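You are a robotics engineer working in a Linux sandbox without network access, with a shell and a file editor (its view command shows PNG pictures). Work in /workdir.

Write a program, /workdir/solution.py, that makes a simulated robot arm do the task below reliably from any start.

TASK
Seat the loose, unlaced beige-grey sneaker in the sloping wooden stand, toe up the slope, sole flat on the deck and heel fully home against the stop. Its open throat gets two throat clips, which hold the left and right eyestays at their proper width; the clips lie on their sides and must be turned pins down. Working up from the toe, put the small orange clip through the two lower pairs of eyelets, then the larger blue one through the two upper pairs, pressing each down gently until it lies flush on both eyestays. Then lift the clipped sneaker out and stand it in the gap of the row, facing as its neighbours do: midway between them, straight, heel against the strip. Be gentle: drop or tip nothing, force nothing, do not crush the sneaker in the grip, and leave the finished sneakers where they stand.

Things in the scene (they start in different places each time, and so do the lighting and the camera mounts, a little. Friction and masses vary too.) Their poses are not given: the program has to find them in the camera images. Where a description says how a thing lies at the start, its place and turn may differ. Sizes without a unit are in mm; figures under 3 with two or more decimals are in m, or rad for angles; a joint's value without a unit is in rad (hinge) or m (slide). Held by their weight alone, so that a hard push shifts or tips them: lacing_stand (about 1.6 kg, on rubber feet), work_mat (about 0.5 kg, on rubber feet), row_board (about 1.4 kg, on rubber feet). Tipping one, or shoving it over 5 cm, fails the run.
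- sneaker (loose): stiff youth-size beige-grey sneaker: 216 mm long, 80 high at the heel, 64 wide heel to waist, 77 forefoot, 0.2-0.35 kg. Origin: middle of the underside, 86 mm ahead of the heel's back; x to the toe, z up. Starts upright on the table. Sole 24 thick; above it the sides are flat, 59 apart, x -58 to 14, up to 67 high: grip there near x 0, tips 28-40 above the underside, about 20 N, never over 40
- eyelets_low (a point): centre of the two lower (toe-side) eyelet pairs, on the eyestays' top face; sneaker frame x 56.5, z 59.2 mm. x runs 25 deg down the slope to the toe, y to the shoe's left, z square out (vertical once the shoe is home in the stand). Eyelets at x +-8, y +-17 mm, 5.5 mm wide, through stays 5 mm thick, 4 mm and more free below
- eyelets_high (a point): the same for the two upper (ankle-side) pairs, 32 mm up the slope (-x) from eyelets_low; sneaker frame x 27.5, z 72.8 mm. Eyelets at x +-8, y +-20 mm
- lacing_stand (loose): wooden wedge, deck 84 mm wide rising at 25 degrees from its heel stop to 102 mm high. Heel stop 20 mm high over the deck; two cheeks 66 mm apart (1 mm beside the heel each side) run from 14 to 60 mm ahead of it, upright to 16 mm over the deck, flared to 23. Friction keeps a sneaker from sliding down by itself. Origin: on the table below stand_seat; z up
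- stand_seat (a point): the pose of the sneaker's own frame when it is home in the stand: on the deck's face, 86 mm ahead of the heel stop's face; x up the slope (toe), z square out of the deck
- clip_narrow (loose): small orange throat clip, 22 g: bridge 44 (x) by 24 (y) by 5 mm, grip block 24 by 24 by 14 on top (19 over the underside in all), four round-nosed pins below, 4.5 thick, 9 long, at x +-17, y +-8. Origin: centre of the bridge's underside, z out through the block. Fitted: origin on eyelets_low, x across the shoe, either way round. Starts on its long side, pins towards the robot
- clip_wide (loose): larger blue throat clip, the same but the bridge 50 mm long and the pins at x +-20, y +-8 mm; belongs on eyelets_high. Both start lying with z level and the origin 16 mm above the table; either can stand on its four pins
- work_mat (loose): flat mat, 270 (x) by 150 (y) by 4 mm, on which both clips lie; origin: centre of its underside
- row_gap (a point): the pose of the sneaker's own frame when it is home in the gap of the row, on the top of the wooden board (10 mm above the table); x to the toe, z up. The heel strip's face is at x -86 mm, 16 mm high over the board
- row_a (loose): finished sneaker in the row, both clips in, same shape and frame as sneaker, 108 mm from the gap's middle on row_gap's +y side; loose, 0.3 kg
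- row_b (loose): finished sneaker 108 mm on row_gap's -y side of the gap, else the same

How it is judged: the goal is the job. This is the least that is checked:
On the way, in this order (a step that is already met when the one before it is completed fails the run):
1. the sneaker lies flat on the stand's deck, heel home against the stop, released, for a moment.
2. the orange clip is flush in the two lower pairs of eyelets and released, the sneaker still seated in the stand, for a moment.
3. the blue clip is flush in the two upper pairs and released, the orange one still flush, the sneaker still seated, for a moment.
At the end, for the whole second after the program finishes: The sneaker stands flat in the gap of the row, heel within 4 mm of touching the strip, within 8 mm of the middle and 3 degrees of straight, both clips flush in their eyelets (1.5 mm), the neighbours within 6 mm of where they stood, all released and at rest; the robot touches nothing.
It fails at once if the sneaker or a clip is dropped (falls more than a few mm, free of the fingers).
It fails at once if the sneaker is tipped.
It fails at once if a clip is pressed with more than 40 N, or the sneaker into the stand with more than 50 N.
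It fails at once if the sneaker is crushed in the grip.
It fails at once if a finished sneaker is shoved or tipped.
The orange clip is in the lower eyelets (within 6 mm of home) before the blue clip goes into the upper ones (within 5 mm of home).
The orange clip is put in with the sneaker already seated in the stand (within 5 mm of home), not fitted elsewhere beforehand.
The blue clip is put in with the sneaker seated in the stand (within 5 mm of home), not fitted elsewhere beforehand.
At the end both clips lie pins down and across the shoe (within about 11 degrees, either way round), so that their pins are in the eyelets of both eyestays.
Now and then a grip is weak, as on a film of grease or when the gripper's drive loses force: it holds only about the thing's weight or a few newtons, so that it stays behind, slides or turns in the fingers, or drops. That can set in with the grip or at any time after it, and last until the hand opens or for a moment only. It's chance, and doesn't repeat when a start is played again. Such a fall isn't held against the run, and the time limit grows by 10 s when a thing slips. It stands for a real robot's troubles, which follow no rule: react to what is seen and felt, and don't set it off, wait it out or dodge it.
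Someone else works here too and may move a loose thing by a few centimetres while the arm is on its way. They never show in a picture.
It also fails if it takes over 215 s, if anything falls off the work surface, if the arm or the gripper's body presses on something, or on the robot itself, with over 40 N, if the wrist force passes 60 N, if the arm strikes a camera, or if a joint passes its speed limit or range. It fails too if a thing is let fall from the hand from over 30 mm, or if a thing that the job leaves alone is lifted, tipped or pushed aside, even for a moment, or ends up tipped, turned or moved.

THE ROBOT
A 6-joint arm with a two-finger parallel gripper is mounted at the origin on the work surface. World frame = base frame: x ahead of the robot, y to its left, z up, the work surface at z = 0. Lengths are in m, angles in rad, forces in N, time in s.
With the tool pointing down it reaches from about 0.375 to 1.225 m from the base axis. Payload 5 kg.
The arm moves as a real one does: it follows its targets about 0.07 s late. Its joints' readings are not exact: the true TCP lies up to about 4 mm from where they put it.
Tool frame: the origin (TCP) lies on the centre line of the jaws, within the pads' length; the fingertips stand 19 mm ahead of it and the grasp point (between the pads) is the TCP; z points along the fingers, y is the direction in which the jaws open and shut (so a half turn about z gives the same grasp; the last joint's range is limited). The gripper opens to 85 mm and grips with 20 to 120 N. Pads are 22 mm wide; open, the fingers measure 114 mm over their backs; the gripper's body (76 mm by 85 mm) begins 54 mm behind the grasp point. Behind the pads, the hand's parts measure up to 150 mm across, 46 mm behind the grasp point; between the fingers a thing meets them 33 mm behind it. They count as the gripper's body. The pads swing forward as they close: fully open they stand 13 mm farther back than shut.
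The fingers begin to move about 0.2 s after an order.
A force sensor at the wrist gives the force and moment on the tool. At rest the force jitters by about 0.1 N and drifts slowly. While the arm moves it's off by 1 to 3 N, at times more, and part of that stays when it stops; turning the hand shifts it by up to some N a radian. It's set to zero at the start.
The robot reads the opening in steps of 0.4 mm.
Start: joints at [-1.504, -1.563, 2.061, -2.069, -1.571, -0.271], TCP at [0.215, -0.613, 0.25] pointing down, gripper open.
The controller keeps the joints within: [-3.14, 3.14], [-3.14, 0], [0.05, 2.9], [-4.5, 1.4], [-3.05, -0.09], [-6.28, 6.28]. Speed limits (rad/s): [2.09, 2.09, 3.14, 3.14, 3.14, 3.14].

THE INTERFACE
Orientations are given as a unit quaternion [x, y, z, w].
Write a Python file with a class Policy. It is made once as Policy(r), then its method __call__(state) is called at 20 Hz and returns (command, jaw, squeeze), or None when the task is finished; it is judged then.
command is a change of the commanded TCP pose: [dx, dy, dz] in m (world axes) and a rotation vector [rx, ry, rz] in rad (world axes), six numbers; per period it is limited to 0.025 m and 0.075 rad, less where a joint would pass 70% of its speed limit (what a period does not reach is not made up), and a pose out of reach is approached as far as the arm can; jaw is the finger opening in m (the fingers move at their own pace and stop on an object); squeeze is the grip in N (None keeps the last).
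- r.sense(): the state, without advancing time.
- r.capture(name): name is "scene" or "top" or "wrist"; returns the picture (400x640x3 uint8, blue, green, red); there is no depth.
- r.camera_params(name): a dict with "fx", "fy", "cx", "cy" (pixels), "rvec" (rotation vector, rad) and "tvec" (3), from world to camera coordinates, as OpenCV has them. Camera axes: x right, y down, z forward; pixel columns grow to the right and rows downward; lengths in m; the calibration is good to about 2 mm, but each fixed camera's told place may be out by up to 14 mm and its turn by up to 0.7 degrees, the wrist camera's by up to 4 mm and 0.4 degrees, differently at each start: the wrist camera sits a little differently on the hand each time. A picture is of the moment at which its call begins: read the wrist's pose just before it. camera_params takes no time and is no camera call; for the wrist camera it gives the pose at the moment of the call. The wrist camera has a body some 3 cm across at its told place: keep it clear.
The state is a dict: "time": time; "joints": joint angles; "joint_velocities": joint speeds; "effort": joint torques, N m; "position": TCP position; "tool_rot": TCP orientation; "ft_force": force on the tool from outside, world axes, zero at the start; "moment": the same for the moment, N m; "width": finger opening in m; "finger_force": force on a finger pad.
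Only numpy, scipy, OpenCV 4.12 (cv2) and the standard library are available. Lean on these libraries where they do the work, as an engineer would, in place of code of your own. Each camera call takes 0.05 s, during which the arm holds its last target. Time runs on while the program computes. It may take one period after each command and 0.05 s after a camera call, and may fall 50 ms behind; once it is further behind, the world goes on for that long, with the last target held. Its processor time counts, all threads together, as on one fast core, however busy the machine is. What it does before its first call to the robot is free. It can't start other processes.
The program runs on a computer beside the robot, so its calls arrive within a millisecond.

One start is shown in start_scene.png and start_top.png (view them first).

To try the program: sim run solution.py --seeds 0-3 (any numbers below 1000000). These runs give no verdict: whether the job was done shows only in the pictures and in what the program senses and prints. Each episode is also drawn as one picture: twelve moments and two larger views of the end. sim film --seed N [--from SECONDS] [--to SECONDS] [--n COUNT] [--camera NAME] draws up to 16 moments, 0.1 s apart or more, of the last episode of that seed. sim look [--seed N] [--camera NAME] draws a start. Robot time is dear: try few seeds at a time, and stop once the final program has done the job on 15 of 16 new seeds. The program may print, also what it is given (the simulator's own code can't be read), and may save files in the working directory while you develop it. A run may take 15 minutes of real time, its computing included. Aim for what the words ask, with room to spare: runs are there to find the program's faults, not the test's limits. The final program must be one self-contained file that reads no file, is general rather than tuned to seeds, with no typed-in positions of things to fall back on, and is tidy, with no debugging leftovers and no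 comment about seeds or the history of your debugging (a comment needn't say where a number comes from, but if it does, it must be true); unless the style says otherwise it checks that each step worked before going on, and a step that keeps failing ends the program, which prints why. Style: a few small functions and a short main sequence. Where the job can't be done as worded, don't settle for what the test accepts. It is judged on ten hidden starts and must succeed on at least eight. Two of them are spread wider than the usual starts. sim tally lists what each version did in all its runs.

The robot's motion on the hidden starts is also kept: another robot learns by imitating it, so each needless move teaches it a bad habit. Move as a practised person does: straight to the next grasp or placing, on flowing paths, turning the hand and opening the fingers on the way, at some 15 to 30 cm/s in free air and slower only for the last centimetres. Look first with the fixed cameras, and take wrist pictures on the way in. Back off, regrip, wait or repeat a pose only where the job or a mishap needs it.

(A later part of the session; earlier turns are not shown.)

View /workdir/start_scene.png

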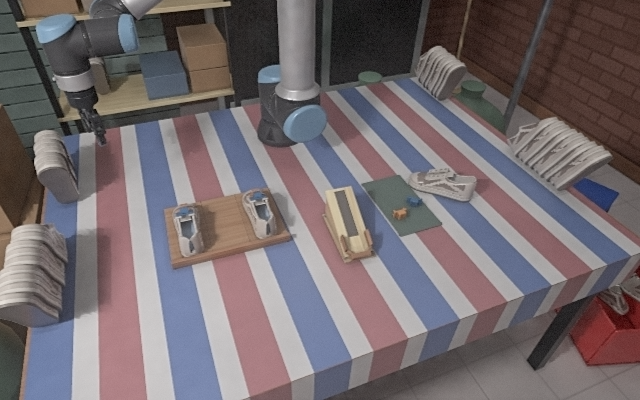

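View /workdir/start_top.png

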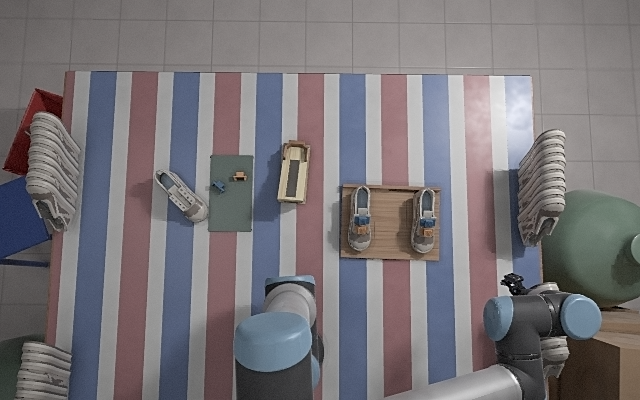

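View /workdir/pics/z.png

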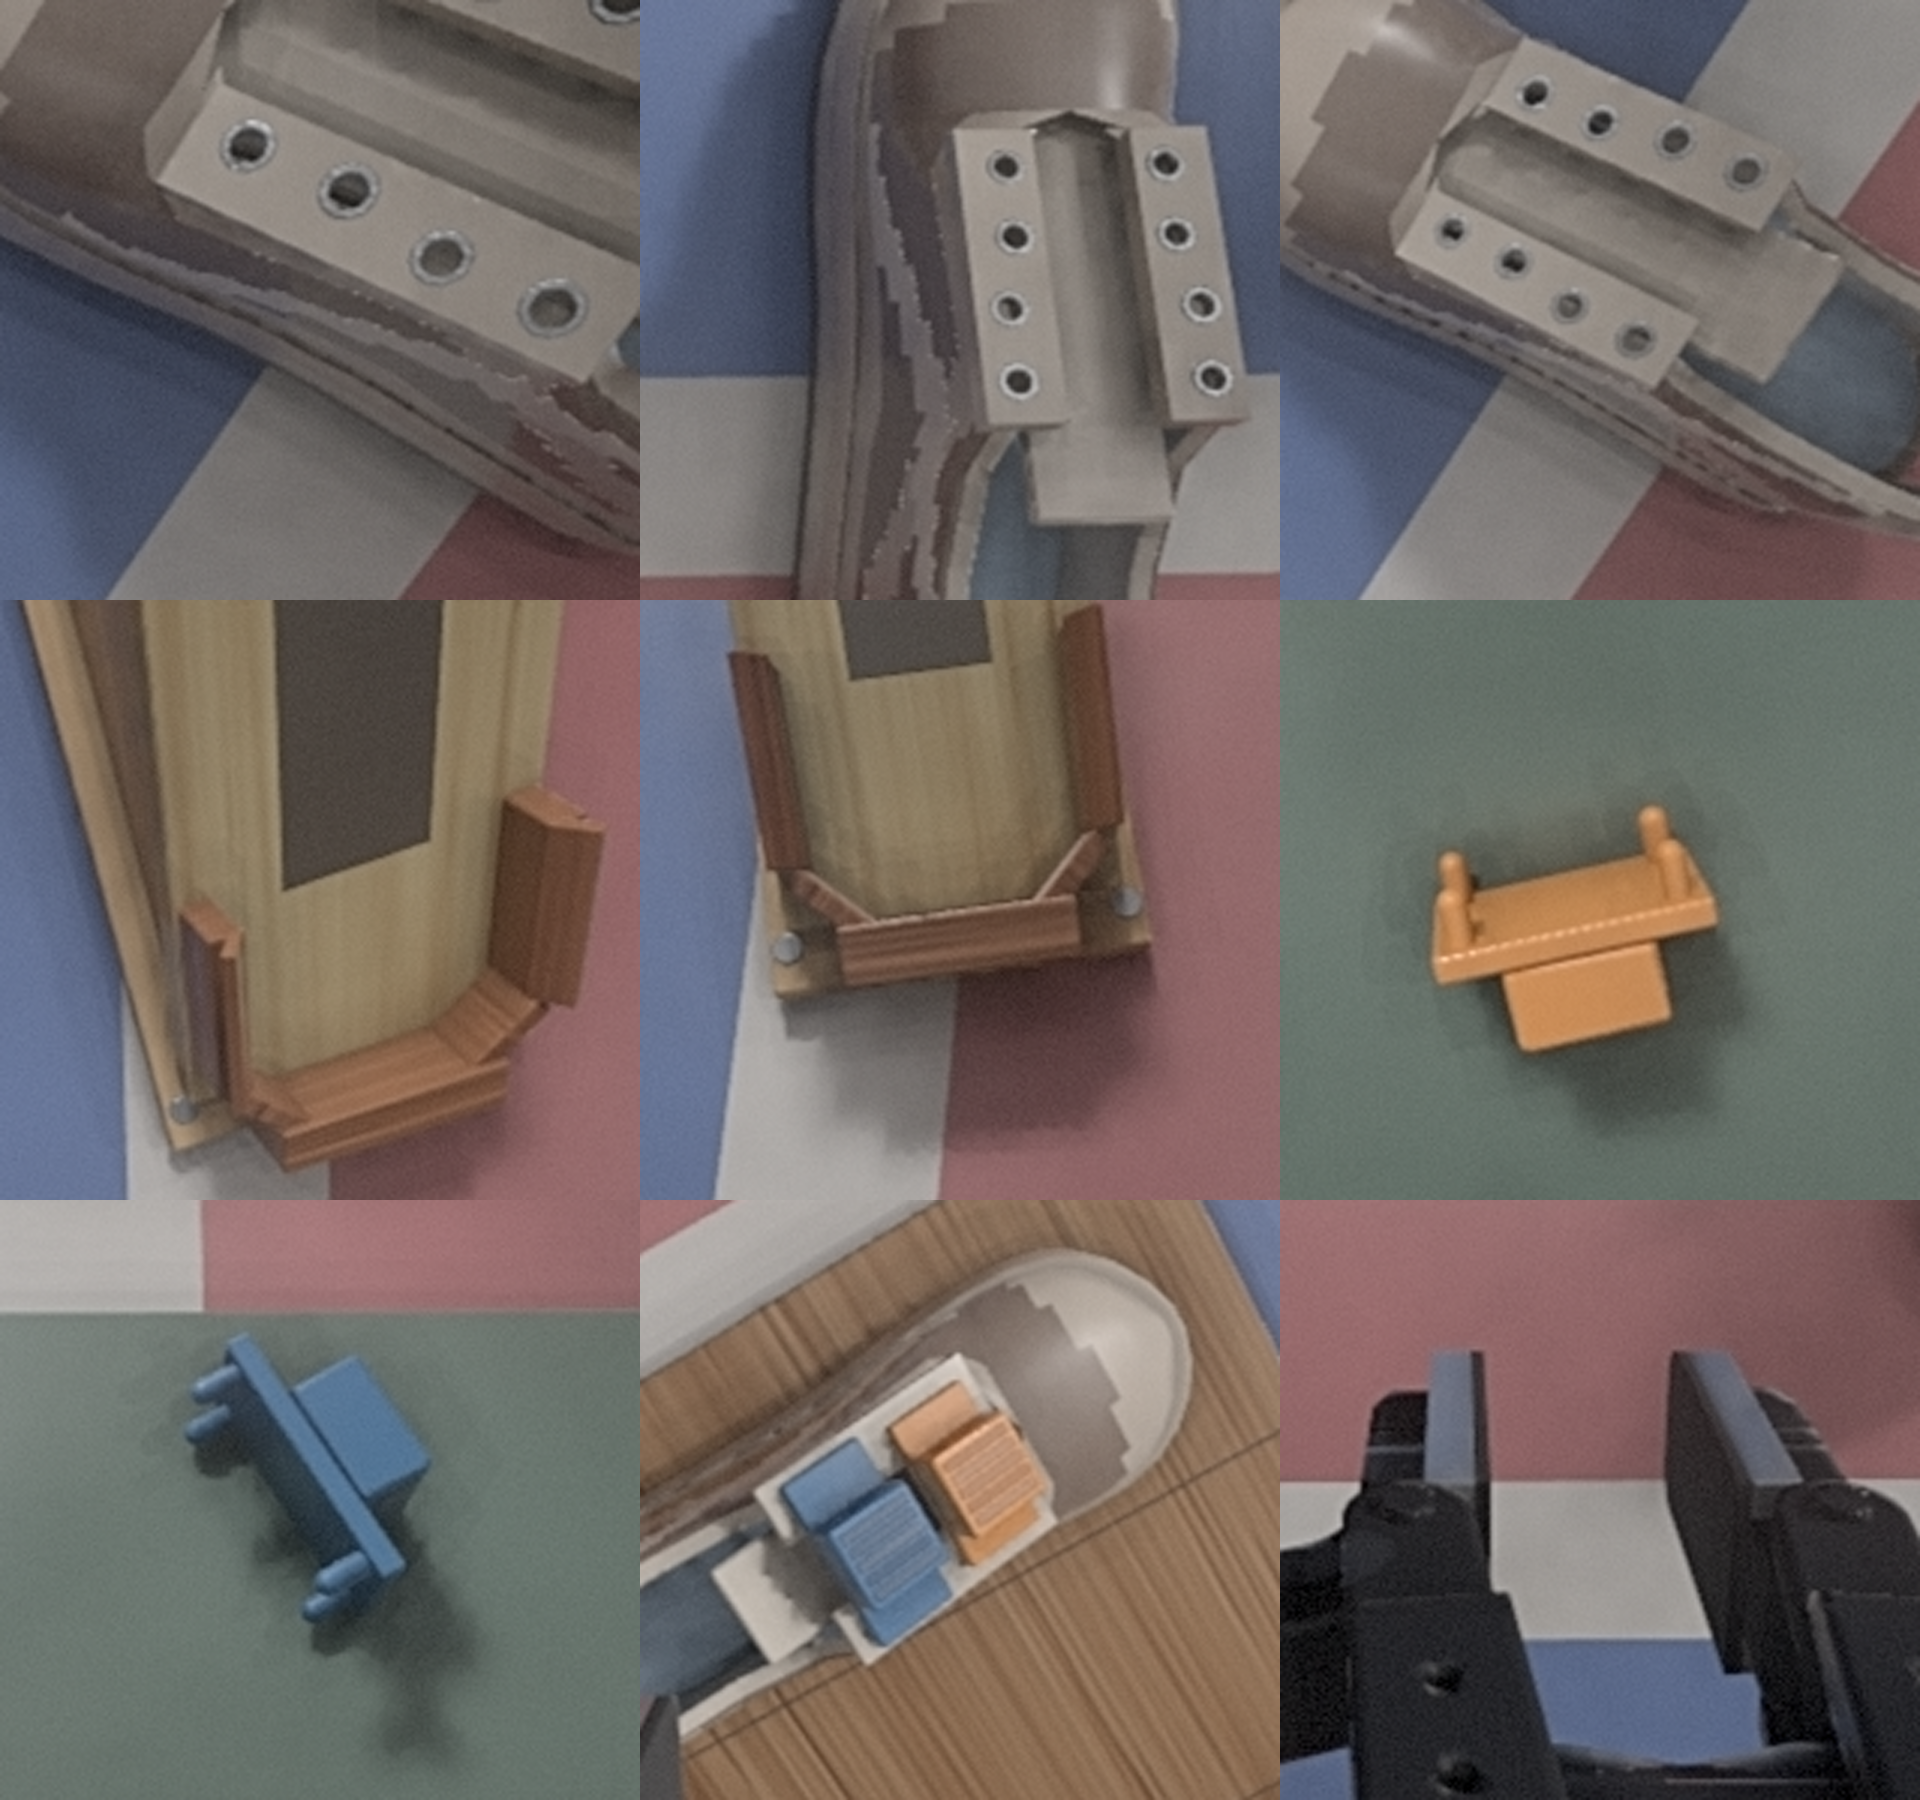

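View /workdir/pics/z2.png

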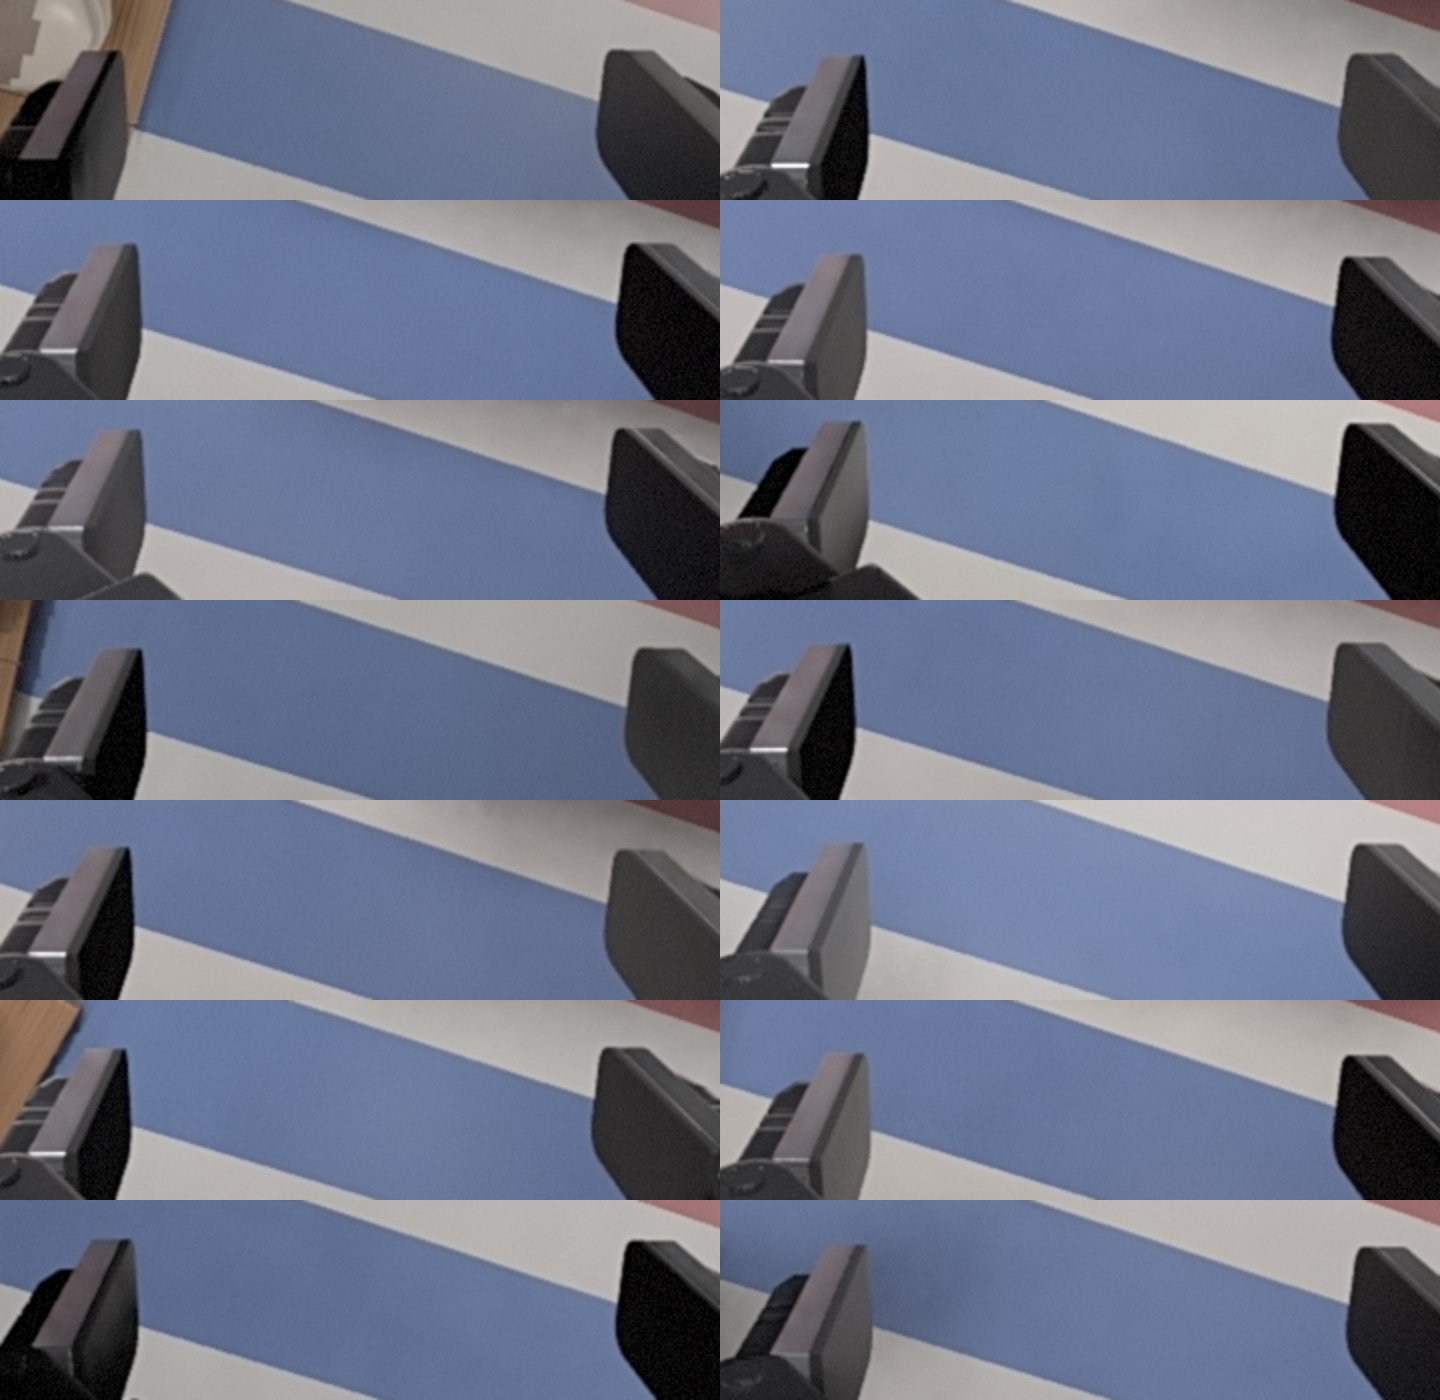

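```bash
cd /workdir; cat > dev/s2.py <<'E'
exec(open('/workdir/dev/survey.py').read().split("    def main")[0])
def main(s):
    s.snap()
    yield from s.go([.48,-.37,.25],tool(-180+1))
    yield from s.go([.44,-.39,.17],tool(-180+1))
    yield from s.go([.55,-.14,.22],tool(-175,10))
    yield from s.go([.62,-.06,.17],tool(-175,25))
    yield from s.go([.66,-.06,.11],tool(-175,10))
    yield from s.go([.62,.04,.15],tool(-175,25))
    yield from s.go([.60,-.03,.17],tool(-90,0))
    pickle.dump((s.log,s.tr),open('/workdir/data/survey2.pkl','wb'))
Policy.main=main
E
cat dev/survey.py | sed '/    def main/,$d' > dev/s2r.py; tail -n +2 dev/s2.py >> dev/s2r.py; sim run dev/s2r.py --seeds 1 >/dev/null; python3 - <<'E'
import pickle,cv2,numpy as np
L,tr=pickle.load(open('/workdir/data/survey2.pkl','rb'))
ims=[l['im'].copy() for l in L][2:]
for i,m in enumerate(ims): cv2.putText(m,str(i+2),(5,20),0,.7,(0,255,0),2)
cv2.imwrite('/workdir/pics/s0.png',np.vstack([np.hstack(ims[i:i+3]) for i in range(0,6,3)]))
E
```

View /workdir/pics/s0.png

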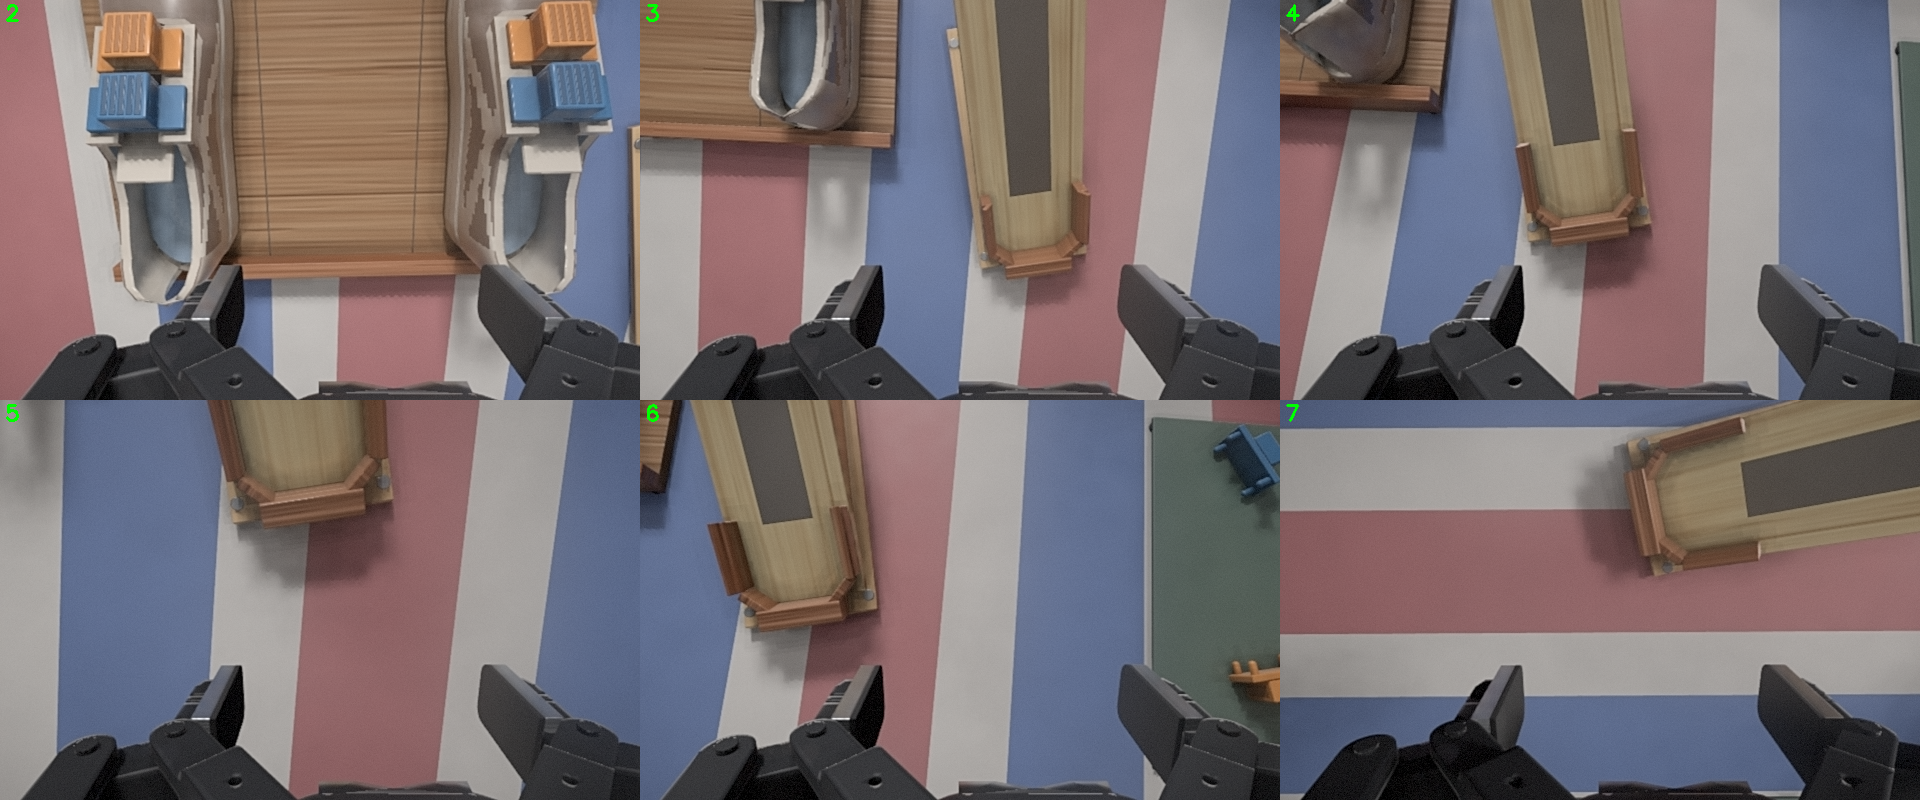

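```bash
cd /workdir; cat > dev/vis.py <<'E'
import itertools
from collections import deque, namedtuple

import cv2
import numpy as np
from scipy.optimize import least_squares
from scipy.spatial.transform import Rotation

cv2.setNumThreads(1)
MM, DEG = 1e-3, np.pi / 180
inv, norm = np.linalg.inv, np.linalg.norm


def frame(xyz=(0, 0, 0), rotvec=(0, 0, 0)):
    pose = np.eye(4)
    pose[:3, :3] = cv2.Rodrigues(np.array(rotvec, float))[0]
    pose[:3, 3] = xyz
    return pose


def shift(x=0, y=0, z=0):
    return frame((x, y, z))


def turn(x=0, y=0, z=0):
    return frame(rotvec=(x, y, z))


def apply(pose, points):
    return points @ pose[:3, :3].T + pose[:3, 3]


def rotvec(pose):
    return Rotation.from_matrix(pose[:3, :3]).as_rotvec()


def heading(vector):
    return np.arctan2(vector[1], vector[0])


def box(x, y, z, bevel=0.0):
    """Corners of a box given by its extents in mm, with its edges bevelled."""
    corners = np.array(list(itertools.product(x, y, z)), float)
    inward = np.sign(corners.mean(0) - corners) * bevel
    return np.unique(np.vstack([corners + inward * keep for keep in 1 - np.eye(3)]), axis=0) * MM


def ring(x, y, z, radius):
    angles = np.arange(16) * np.pi / 8
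    return np.c_[x + radius * np.cos(angles), y + radius * np.sin(angles), np.full(16, z)] * MM


def clip_parts(half_length):
    pins = [np.vstack([ring(x, y, z, radius) for z, radius in ((0, 2.25), (-6.8, 2.25), (-8.2, 1.7), (-9, 0.5))])
            for x in (5 - half_length, half_length - 5) for y in (-8, 8)]
    return [box((-half_length, half_length), (-12, 12), (0, 5), 0.5), box((-12, 12), (-12, 12), (4, 19), 0.6)] + pins


def tip_reach(width):
    """How far the fingertips stand ahead of the TCP at this opening."""
    return np.interp(width / MM, (0, 24, 45, 60, 72, 85), (19, 18.8, 16.8, 14, 10.7, 6)) * MM


def pad_parts(width):
    tip, half = tip_reach(width) / MM, width / MM / 2
    return [box((-11, 11), (side * half, side * (half + 7.5)), (tip - 37, tip)) for side in (-1, 1)]


class View:
    """A picture and the camera that took it."""

    def __init__(self, image, params, mount=np.eye(4)):
        self.image = image.astype(np.float32)
        self.focal = np.array([params["fx"], params["fy"]])
        self.centre = np.array([params["cx"], params["cy"]])
        self.from_world = mount @ frame(params["tvec"], params["rvec"])
        self.hidden = np.zeros(image.shape[:2], np.uint8)

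    def project(self, points, pose=np.eye(4)):
        local = apply(self.from_world @ pose, points)
        return local[..., :2] / np.maximum(local[..., 2:], 0.01) * self.focal + self.centre

    def on_level(self, pixel, z):
        camera = inv(self.from_world)
        ray = camera[:3, :3] @ np.append((pixel - self.centre) / self.focal, 1)
        return camera[:3, 3] + ray * (z - camera[2, 3]) / ray[2]

    def silhouette(self, parts, pose):
        mask = np.zeros_like(self.hidden)
        for part in parts:
            cv2.fillConvexPoly(mask, cv2.convexHull(np.int32(self.project(part, pose) * 16)), 1, shift=4)
        return mask


def sample(image, pixels, outside=0):
    flat = np.float32(pixels).reshape(len(pixels), -1, 2)
    values = cv2.remap(image, flat, None, cv2.INTER_LINEAR, borderValue=outside)
    return values.reshape(pixels.shape[:-1] + image.shape[2:])


def outline(view, parts, pose):
    """Points on the visible outline of convex parts, and their outward normals in the picture."""
    points, normals = [], []
    for part in parts:
        pixels = view.project(part, pose)
        hull = cv2.convexHull(np.float32(pixels), returnPoints=False)[:, 0]
        hull = np.append(hull, hull[0])
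        sides = np.diff(pixels[hull], axis=0)
        lengths = norm(sides, axis=1) + 1e-9
        run = np.append(0, np.cumsum(lengths))
        marks = np.linspace(0, run[-1], int(np.clip(run[-1] / 3, 12, 150)), endpoint=False)
        points.append(np.stack([np.interp(marks, run, axis) for axis in part[hull].T], 1))
        normals.append((sides[:, ::-1] * (1, -1) / lengths[:, None])[np.searchsorted(run, marks, "right") - 1])
    points, normals = np.vstack(points), np.vstack(normals)
    pixels = view.project(points, pose)
    free = sample(view.silhouette(parts, pose), pixels + 2.5 * normals) == 0
    keep = free & (sample(view.hidden, pixels, 1) == 0)
    return points[keep], normals[keep]


def find_edges(view, pixels, normals, reach, feature):
    """Along each normal, the offset of the strongest colour step at which the feature falls, and its strength."""
    steps = np.arange(-reach - 2, reach + 2.1, 0.5)
    colours = sample(view.image, pixels[:, None] + steps[:, None] * normals[:, None], (np.nan,) * 3)
    colours = cv2.blur(colours, (3, 1))
    jump = np.nan_to_num(norm(colours[:, 5:-3] - colours[:, 3:-5], axis=2))
    strength = jump
    if feature:
        level = feature(colours)
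        strength = jump * np.nan_to_num(level[:, :-8] - level[:, 8:]).clip(0)
    peak = (jump[:, 1:-1] >= jump[:, :-2]) & (jump[:, 1:-1] >= jump[:, 2:])
    strength = strength[:, 1:-1] * peak
    rows, best = np.arange(len(pixels)), strength.argmax(1)
    left, middle, right = (jump[rows, best + i] for i in range(3))
    fine = (0.25 * (right - left) / (2 * middle - left - right + 1e-6)).clip(-0.25, 0.25)
    return steps[best + 5] + fine, strength[rows, best]


def fit(view, parts, feature, pose, spread, reaches=(6, 3, 2)):
    """Pull a pose onto the picture's edges. Returns it and the share of the outline that found an edge."""
    change = np.zeros(6)
    for reach in reaches:
        current = pose @ frame(change[:3], change[3:])
        points, normals = outline(view, parts, current)
        if len(points) < 24:
            return pose, 0.0
        pixels = view.project(points, current)
        offsets, strength = find_edges(view, pixels, normals, reach, feature)
        weight = np.clip(strength / 6, 0, 1)
        edges = pixels + offsets[:, None] * normals

        def misses(x):
            return ((view.project(points, pose @ frame(x[:3], x[3:])) - edges) * normals).sum(1)

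        def residuals(x):
            miss = misses(x)
            return np.r_[weight * miss / np.sqrt(1 + np.abs(miss) / (0.1 * reach)) , x / spread]

        change = least_squares(residuals, change, x_scale=spread, method="lm", xtol=1e-3, ftol=1e-3).x
    return pose @ frame(change[:3], change[3:]), np.mean((np.abs(misses(change)) < 1) & (weight > 0.5))
E
cat > dev/t1.py <<'E'
import sys;sys.path.insert(0,'dev')
from vis import *
import pickle,glob,time
np.set_printoptions(precision=2,suppress=True,linewidth=150)
def hand(st): return frame(st['position'],Rotation.from_quat(st['tool_rot']).as_rotvec())
def draw(v,parts,pose,k=3,im=None,col=(0,255,0)):
    if im is None: im=cv2.resize(v.image.astype('u1'),None,fx=k,fy=k,interpolation=cv2.INTER_CUBIC)
    p,n=outline(v,parts,pose)
    if len(p):
      for u in v.project(p,pose): cv2.circle(im,tuple(np.int32(((u+.5)*k-.5)*16)),12,col,-1,shift=4)
    return im
if __name__=='__main__':
  out=[];D=[]
  for f in sorted(glob.glob('data/start_*')):
    d=pickle.load(open(f,'rb'));v=View(d['wrist'],d['wrist_p']);H=hand(d['state']);t=time.time()
    parts=pad_parts(d['state']['width'])
    P,q=fit(v,parts,None,H,np.r_[[3*MM]*3,[.02*DEG]*3],(10,5,2))
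    e=inv(H)@P;print(e[:3,3]/MM,rotvec(e)/DEG,q,time.time()-t);D.append(e[:3,3]/MM)
    out.append(draw(v,parts,P)[750:1100,500:1700])
  print(np.mean(D,0),np.std(D,0))
  cv2.imwrite('pics/z.png',np.vstack(out[:4]))
E
python3 dev/t1.py
```

View /workdir/pics/z.png

```text
[-0.84 -1.69 -0.4 ] [ 0.  0. -0.] 0.6484018264840182 0.014573812484741211
[-0.02  1.21 -0.3 ] [ 0. -0. -0.] 0.593607305936073 0.01141977310180664
[ 1.24  0.96 -1.91] [ 0. -0. -0.] 0.4977578475336323 0.01140904426574707
[-1.62  0.81  0.44] [-0. -0. -0.] 0.6284403669724771 0.010757207870483398
[ 1.69  0.96 -0.76] [ 0. -0. -0.] 0.5662100456621004 0.012464284896850586
[ 0.72  0.39 -1.56] [-0. -0.  0.] 0.5429864253393665 0.011245012283325195
[ 0.77  1.25 -0.52] [ 0. -0.  0.] 0.4429223744292237 0.011437177658081055
[ 0.76 -0.29 -1.51] [ 0.  0. -0.] 0.545045045045045 0.010763406753540039
[-0.33 -0.85 -1.74] [ 0.  0. -0.] 0.5630630630630631 0.010860204696655273
[ 1.33  1.98 -1.09] [ 0.  0. -0.] 0.5909090909090909 0.011684417724609375
[-1.69 -1.55 -0.86] [ 0.  0. -0.] 0.6244343891402715 0.01235198974609375
[-1.75  1.4   1.32] [ 0. -0. -0.] 0.6435185185185185 0.013315677642822266
[ 1.96  0.68 -1.95] [-0. -0. -0.] 0.6591928251121076 0.01476144790649414
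[ 1.3   2.16 -0.98] [ 0.  0. -0.] 0.6136363636363636 0.015782833099365234
[ 0.25  0.53 -0.85] [1.25 1.16 0.89]
```

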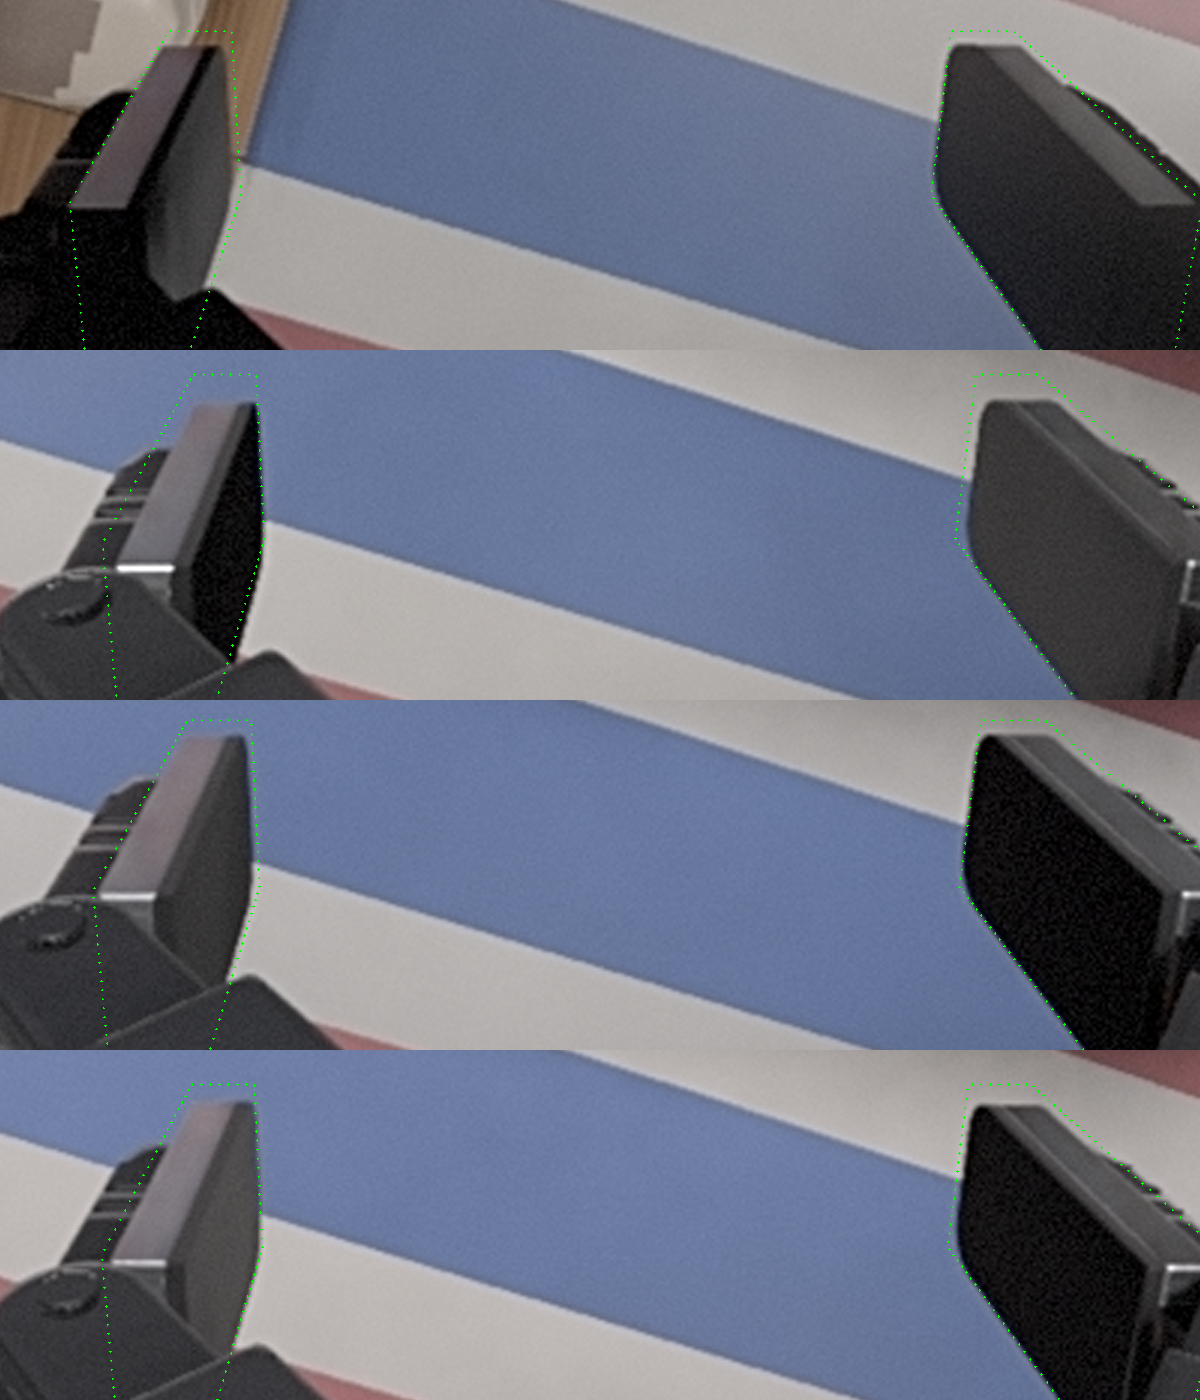

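```bash
cd /workdir; cat > dev/t2.py <<'E'
from t1 import *
ds=[pickle.load(open(f,'rb')) for f in sorted(glob.glob('data/start_*'))]
print([d['state']['width'] for d in ds])
res=[]
for tip in (3,4,5,6):
 for hx in (9,9.5,10,10.5,11):
  for th in (6.5,7.5):
   for half in (42.6,):
    parts=[box((-hx,hx),(s*half,s*(half+th)),(tip-37,tip),0.5) for s in(-1,1)]
    D=[];Q=[]
    for d in ds:
        v=View(d['wrist'],d['wrist_p']);H=hand(d['state']);v.hidden[335:]=1
        P,q=fit(v,parts,None,H,np.r_[[3*MM]*3,[.02*DEG]*3],(10,5,2));D.append((inv(H)@P)[:3,3]/MM);Q.append(q)
    print(tip,hx,th,half,np.mean(D,0),np.std(D,0),np.mean(Q).round(3),np.min(Q).round(3))
E
python3 dev/t2.py
```

```text
[0.085568, 0.085568, 0.085568, 0.085568, 0.085568, 0.085568, 0.085568, 0.085568, 0.085568, 0.085568, 0.085568, 0.085568, 0.085568, 0.085568]
3 9 6.5 42.6 [ 0.8   0.08 -0.08] [1.09 0.68 2.21] 0.636 0.483
3 9 7.5 42.6 [ 0.76 -0.04 -0.  ] [0.98 0.93 1.56] 0.648 0.508
3 9.5 6.5 42.6 [ 0.93 -0.03 -0.24] [0.98 0.87 2.13] 0.641 0.504
3 9.5 7.5 42.6 [0.79 0.24 0.47] [1.09 1.18 1.43] 0.677 0.588
3 10 6.5 42.6 [ 0.86 -0.09 -0.14] [1.1  1.02 2.11] 0.658 0.546
3 10 7.5 42.6 [0.63 0.4  0.4 ] [1.17 1.26 1.5 ] 0.715 0.554
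3 10.5 6.5 42.6 [ 1.09  0.09 -0.06] [1.1  1.12 1.57] 0.643 0.507
3 10.5 7.5 42.6 [0.33 0.42 0.39] [1.26 1.32 1.37] 0.706 0.592
3 11 6.5 42.6 [0.97 0.22 0.24] [1.23 1.29 1.5 ] 0.707 0.566
3 11 7.5 42.6 [0.08 0.48 0.17] [1.26 1.32 1.32] 0.729 0.569
4 9 6.5 42.6 [ 0.83 -0.07 -0.84] [1.04 0.82 2.  ] 0.632 0.557
4 9 7.5 42.6 [ 0.57  0.08 -0.59] [0.96 1.04 1.66] 0.668 0.525
4 9.5 6.5 42.6 [ 0.79  0.01 -0.65] [0.91 0.91 2.  ] 0.636 0.52
4 9.5 7.5 42.6 [ 0.71  0.22 -0.32] [1.09 1.19 1.47] 0.666 0.46
4 10 6.5 42.6 [ 0.86 -0.1  -0.7 ] [1.02 1.09 1.59] 0.643 0.542
4 10 7.5 42.6 [ 0.57  0.37 -0.34] [1.22 1.27 1.46] 0.707 0.458
4 10.5 6.5 42.6 [ 1.08  0.09 -0.47] [1.12 1.22 1.54] 0.667 0.489
4 10.5 7.5 42.6 [ 0.25  0.41 -0.3 ] [1.29 1.36 1.27] 0.711 0.519
4 11 6.5 42.6 [ 0.88  0.16 -0.33] [1.29 1.32 1.41] 0.72 0.54
4 11 7.5 42.6 [ 0.01  0.44 -0.26] [1.34 1.35 1.36] 0.741 0.561
5 9 6.5 42.6 [ 0.7  -0.01 -1.44] [1.  0.8 1.9] 0.619 0.488
5 9 7.5 42.6 [ 0.65  0.11 -1.16] [0.92 1.08 1.46] 0.65 0.527
5 9.5 6.5 42.6 [ 0.59 -0.01 -1.25] [0.77 0.98 1.86] 0.645 0.456
5 9.5 7.5 42.6 [ 0.63  0.27 -1.05] [1.06 1.22 1.53] 0.661 0.492
5 10 6.5 42.6 [ 0.9  -0.01 -1.27] [0.92 1.15 1.49] 0.661 0.516
5 10 7.5 42.6 [ 0.44  0.35 -1.03] [1.23 1.33 1.53] 0.728 0.55
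5 10.5 6.5 42.6 [ 1.01  0.04 -1.34] [1.06 1.23 1.55] 0.658 0.47
5 10.5 7.5 42.6 [ 0.24  0.38 -1.13] [1.27 1.37 1.43] 0.723 0.624
5 11 6.5 42.6 [ 0.88  0.17 -1.06] [1.29 1.31 1.6 ] 0.741 0.5
5 11 7.5 42.6 [ 0.03  0.4  -1.03] [1.35 1.37 1.44] 0.759 0.529
6 9 6.5 42.6 [ 0.65  0.03 -1.58] [0.95 1.03 1.42] 0.646 0.537
6 9 7.5 42.6 [ 0.48  0.03 -1.6 ] [0.95 1.1  1.39] 0.645 0.477
6 9.5 6.5 42.6 [ 0.64  0.06 -1.67] [0.8  0.87 1.47] 0.637 0.424
6 9.5 7.5 42.6 [ 0.53  0.19 -1.47] [1.19 1.17 1.59] 0.662 0.508
6 10 6.5 42.6 [ 0.64 -0.05 -1.42] [0.99 1.13 1.63] 0.649 0.472
6 10 7.5 42.6 [ 0.33  0.26 -1.63] [1.26 1.26 1.59] 0.711 0.44
6 10.5 6.5 42.6 [ 0.89  0.06 -1.83] [1.09 1.22 1.62] 0.642 0.507
6 10.5 7.5 42.6 [ 0.26  0.38 -1.77] [1.29 1.39 1.52] 0.736 0.604
6 11 6.5 42.6 [ 0.76  0.14 -1.67] [1.38 1.29 1.54] 0.715 0.398
6 11 7.5 42.6 [ 0.02  0.38 -1.71] [1.36 1.38 1.7 ] 0.759 0.526
```

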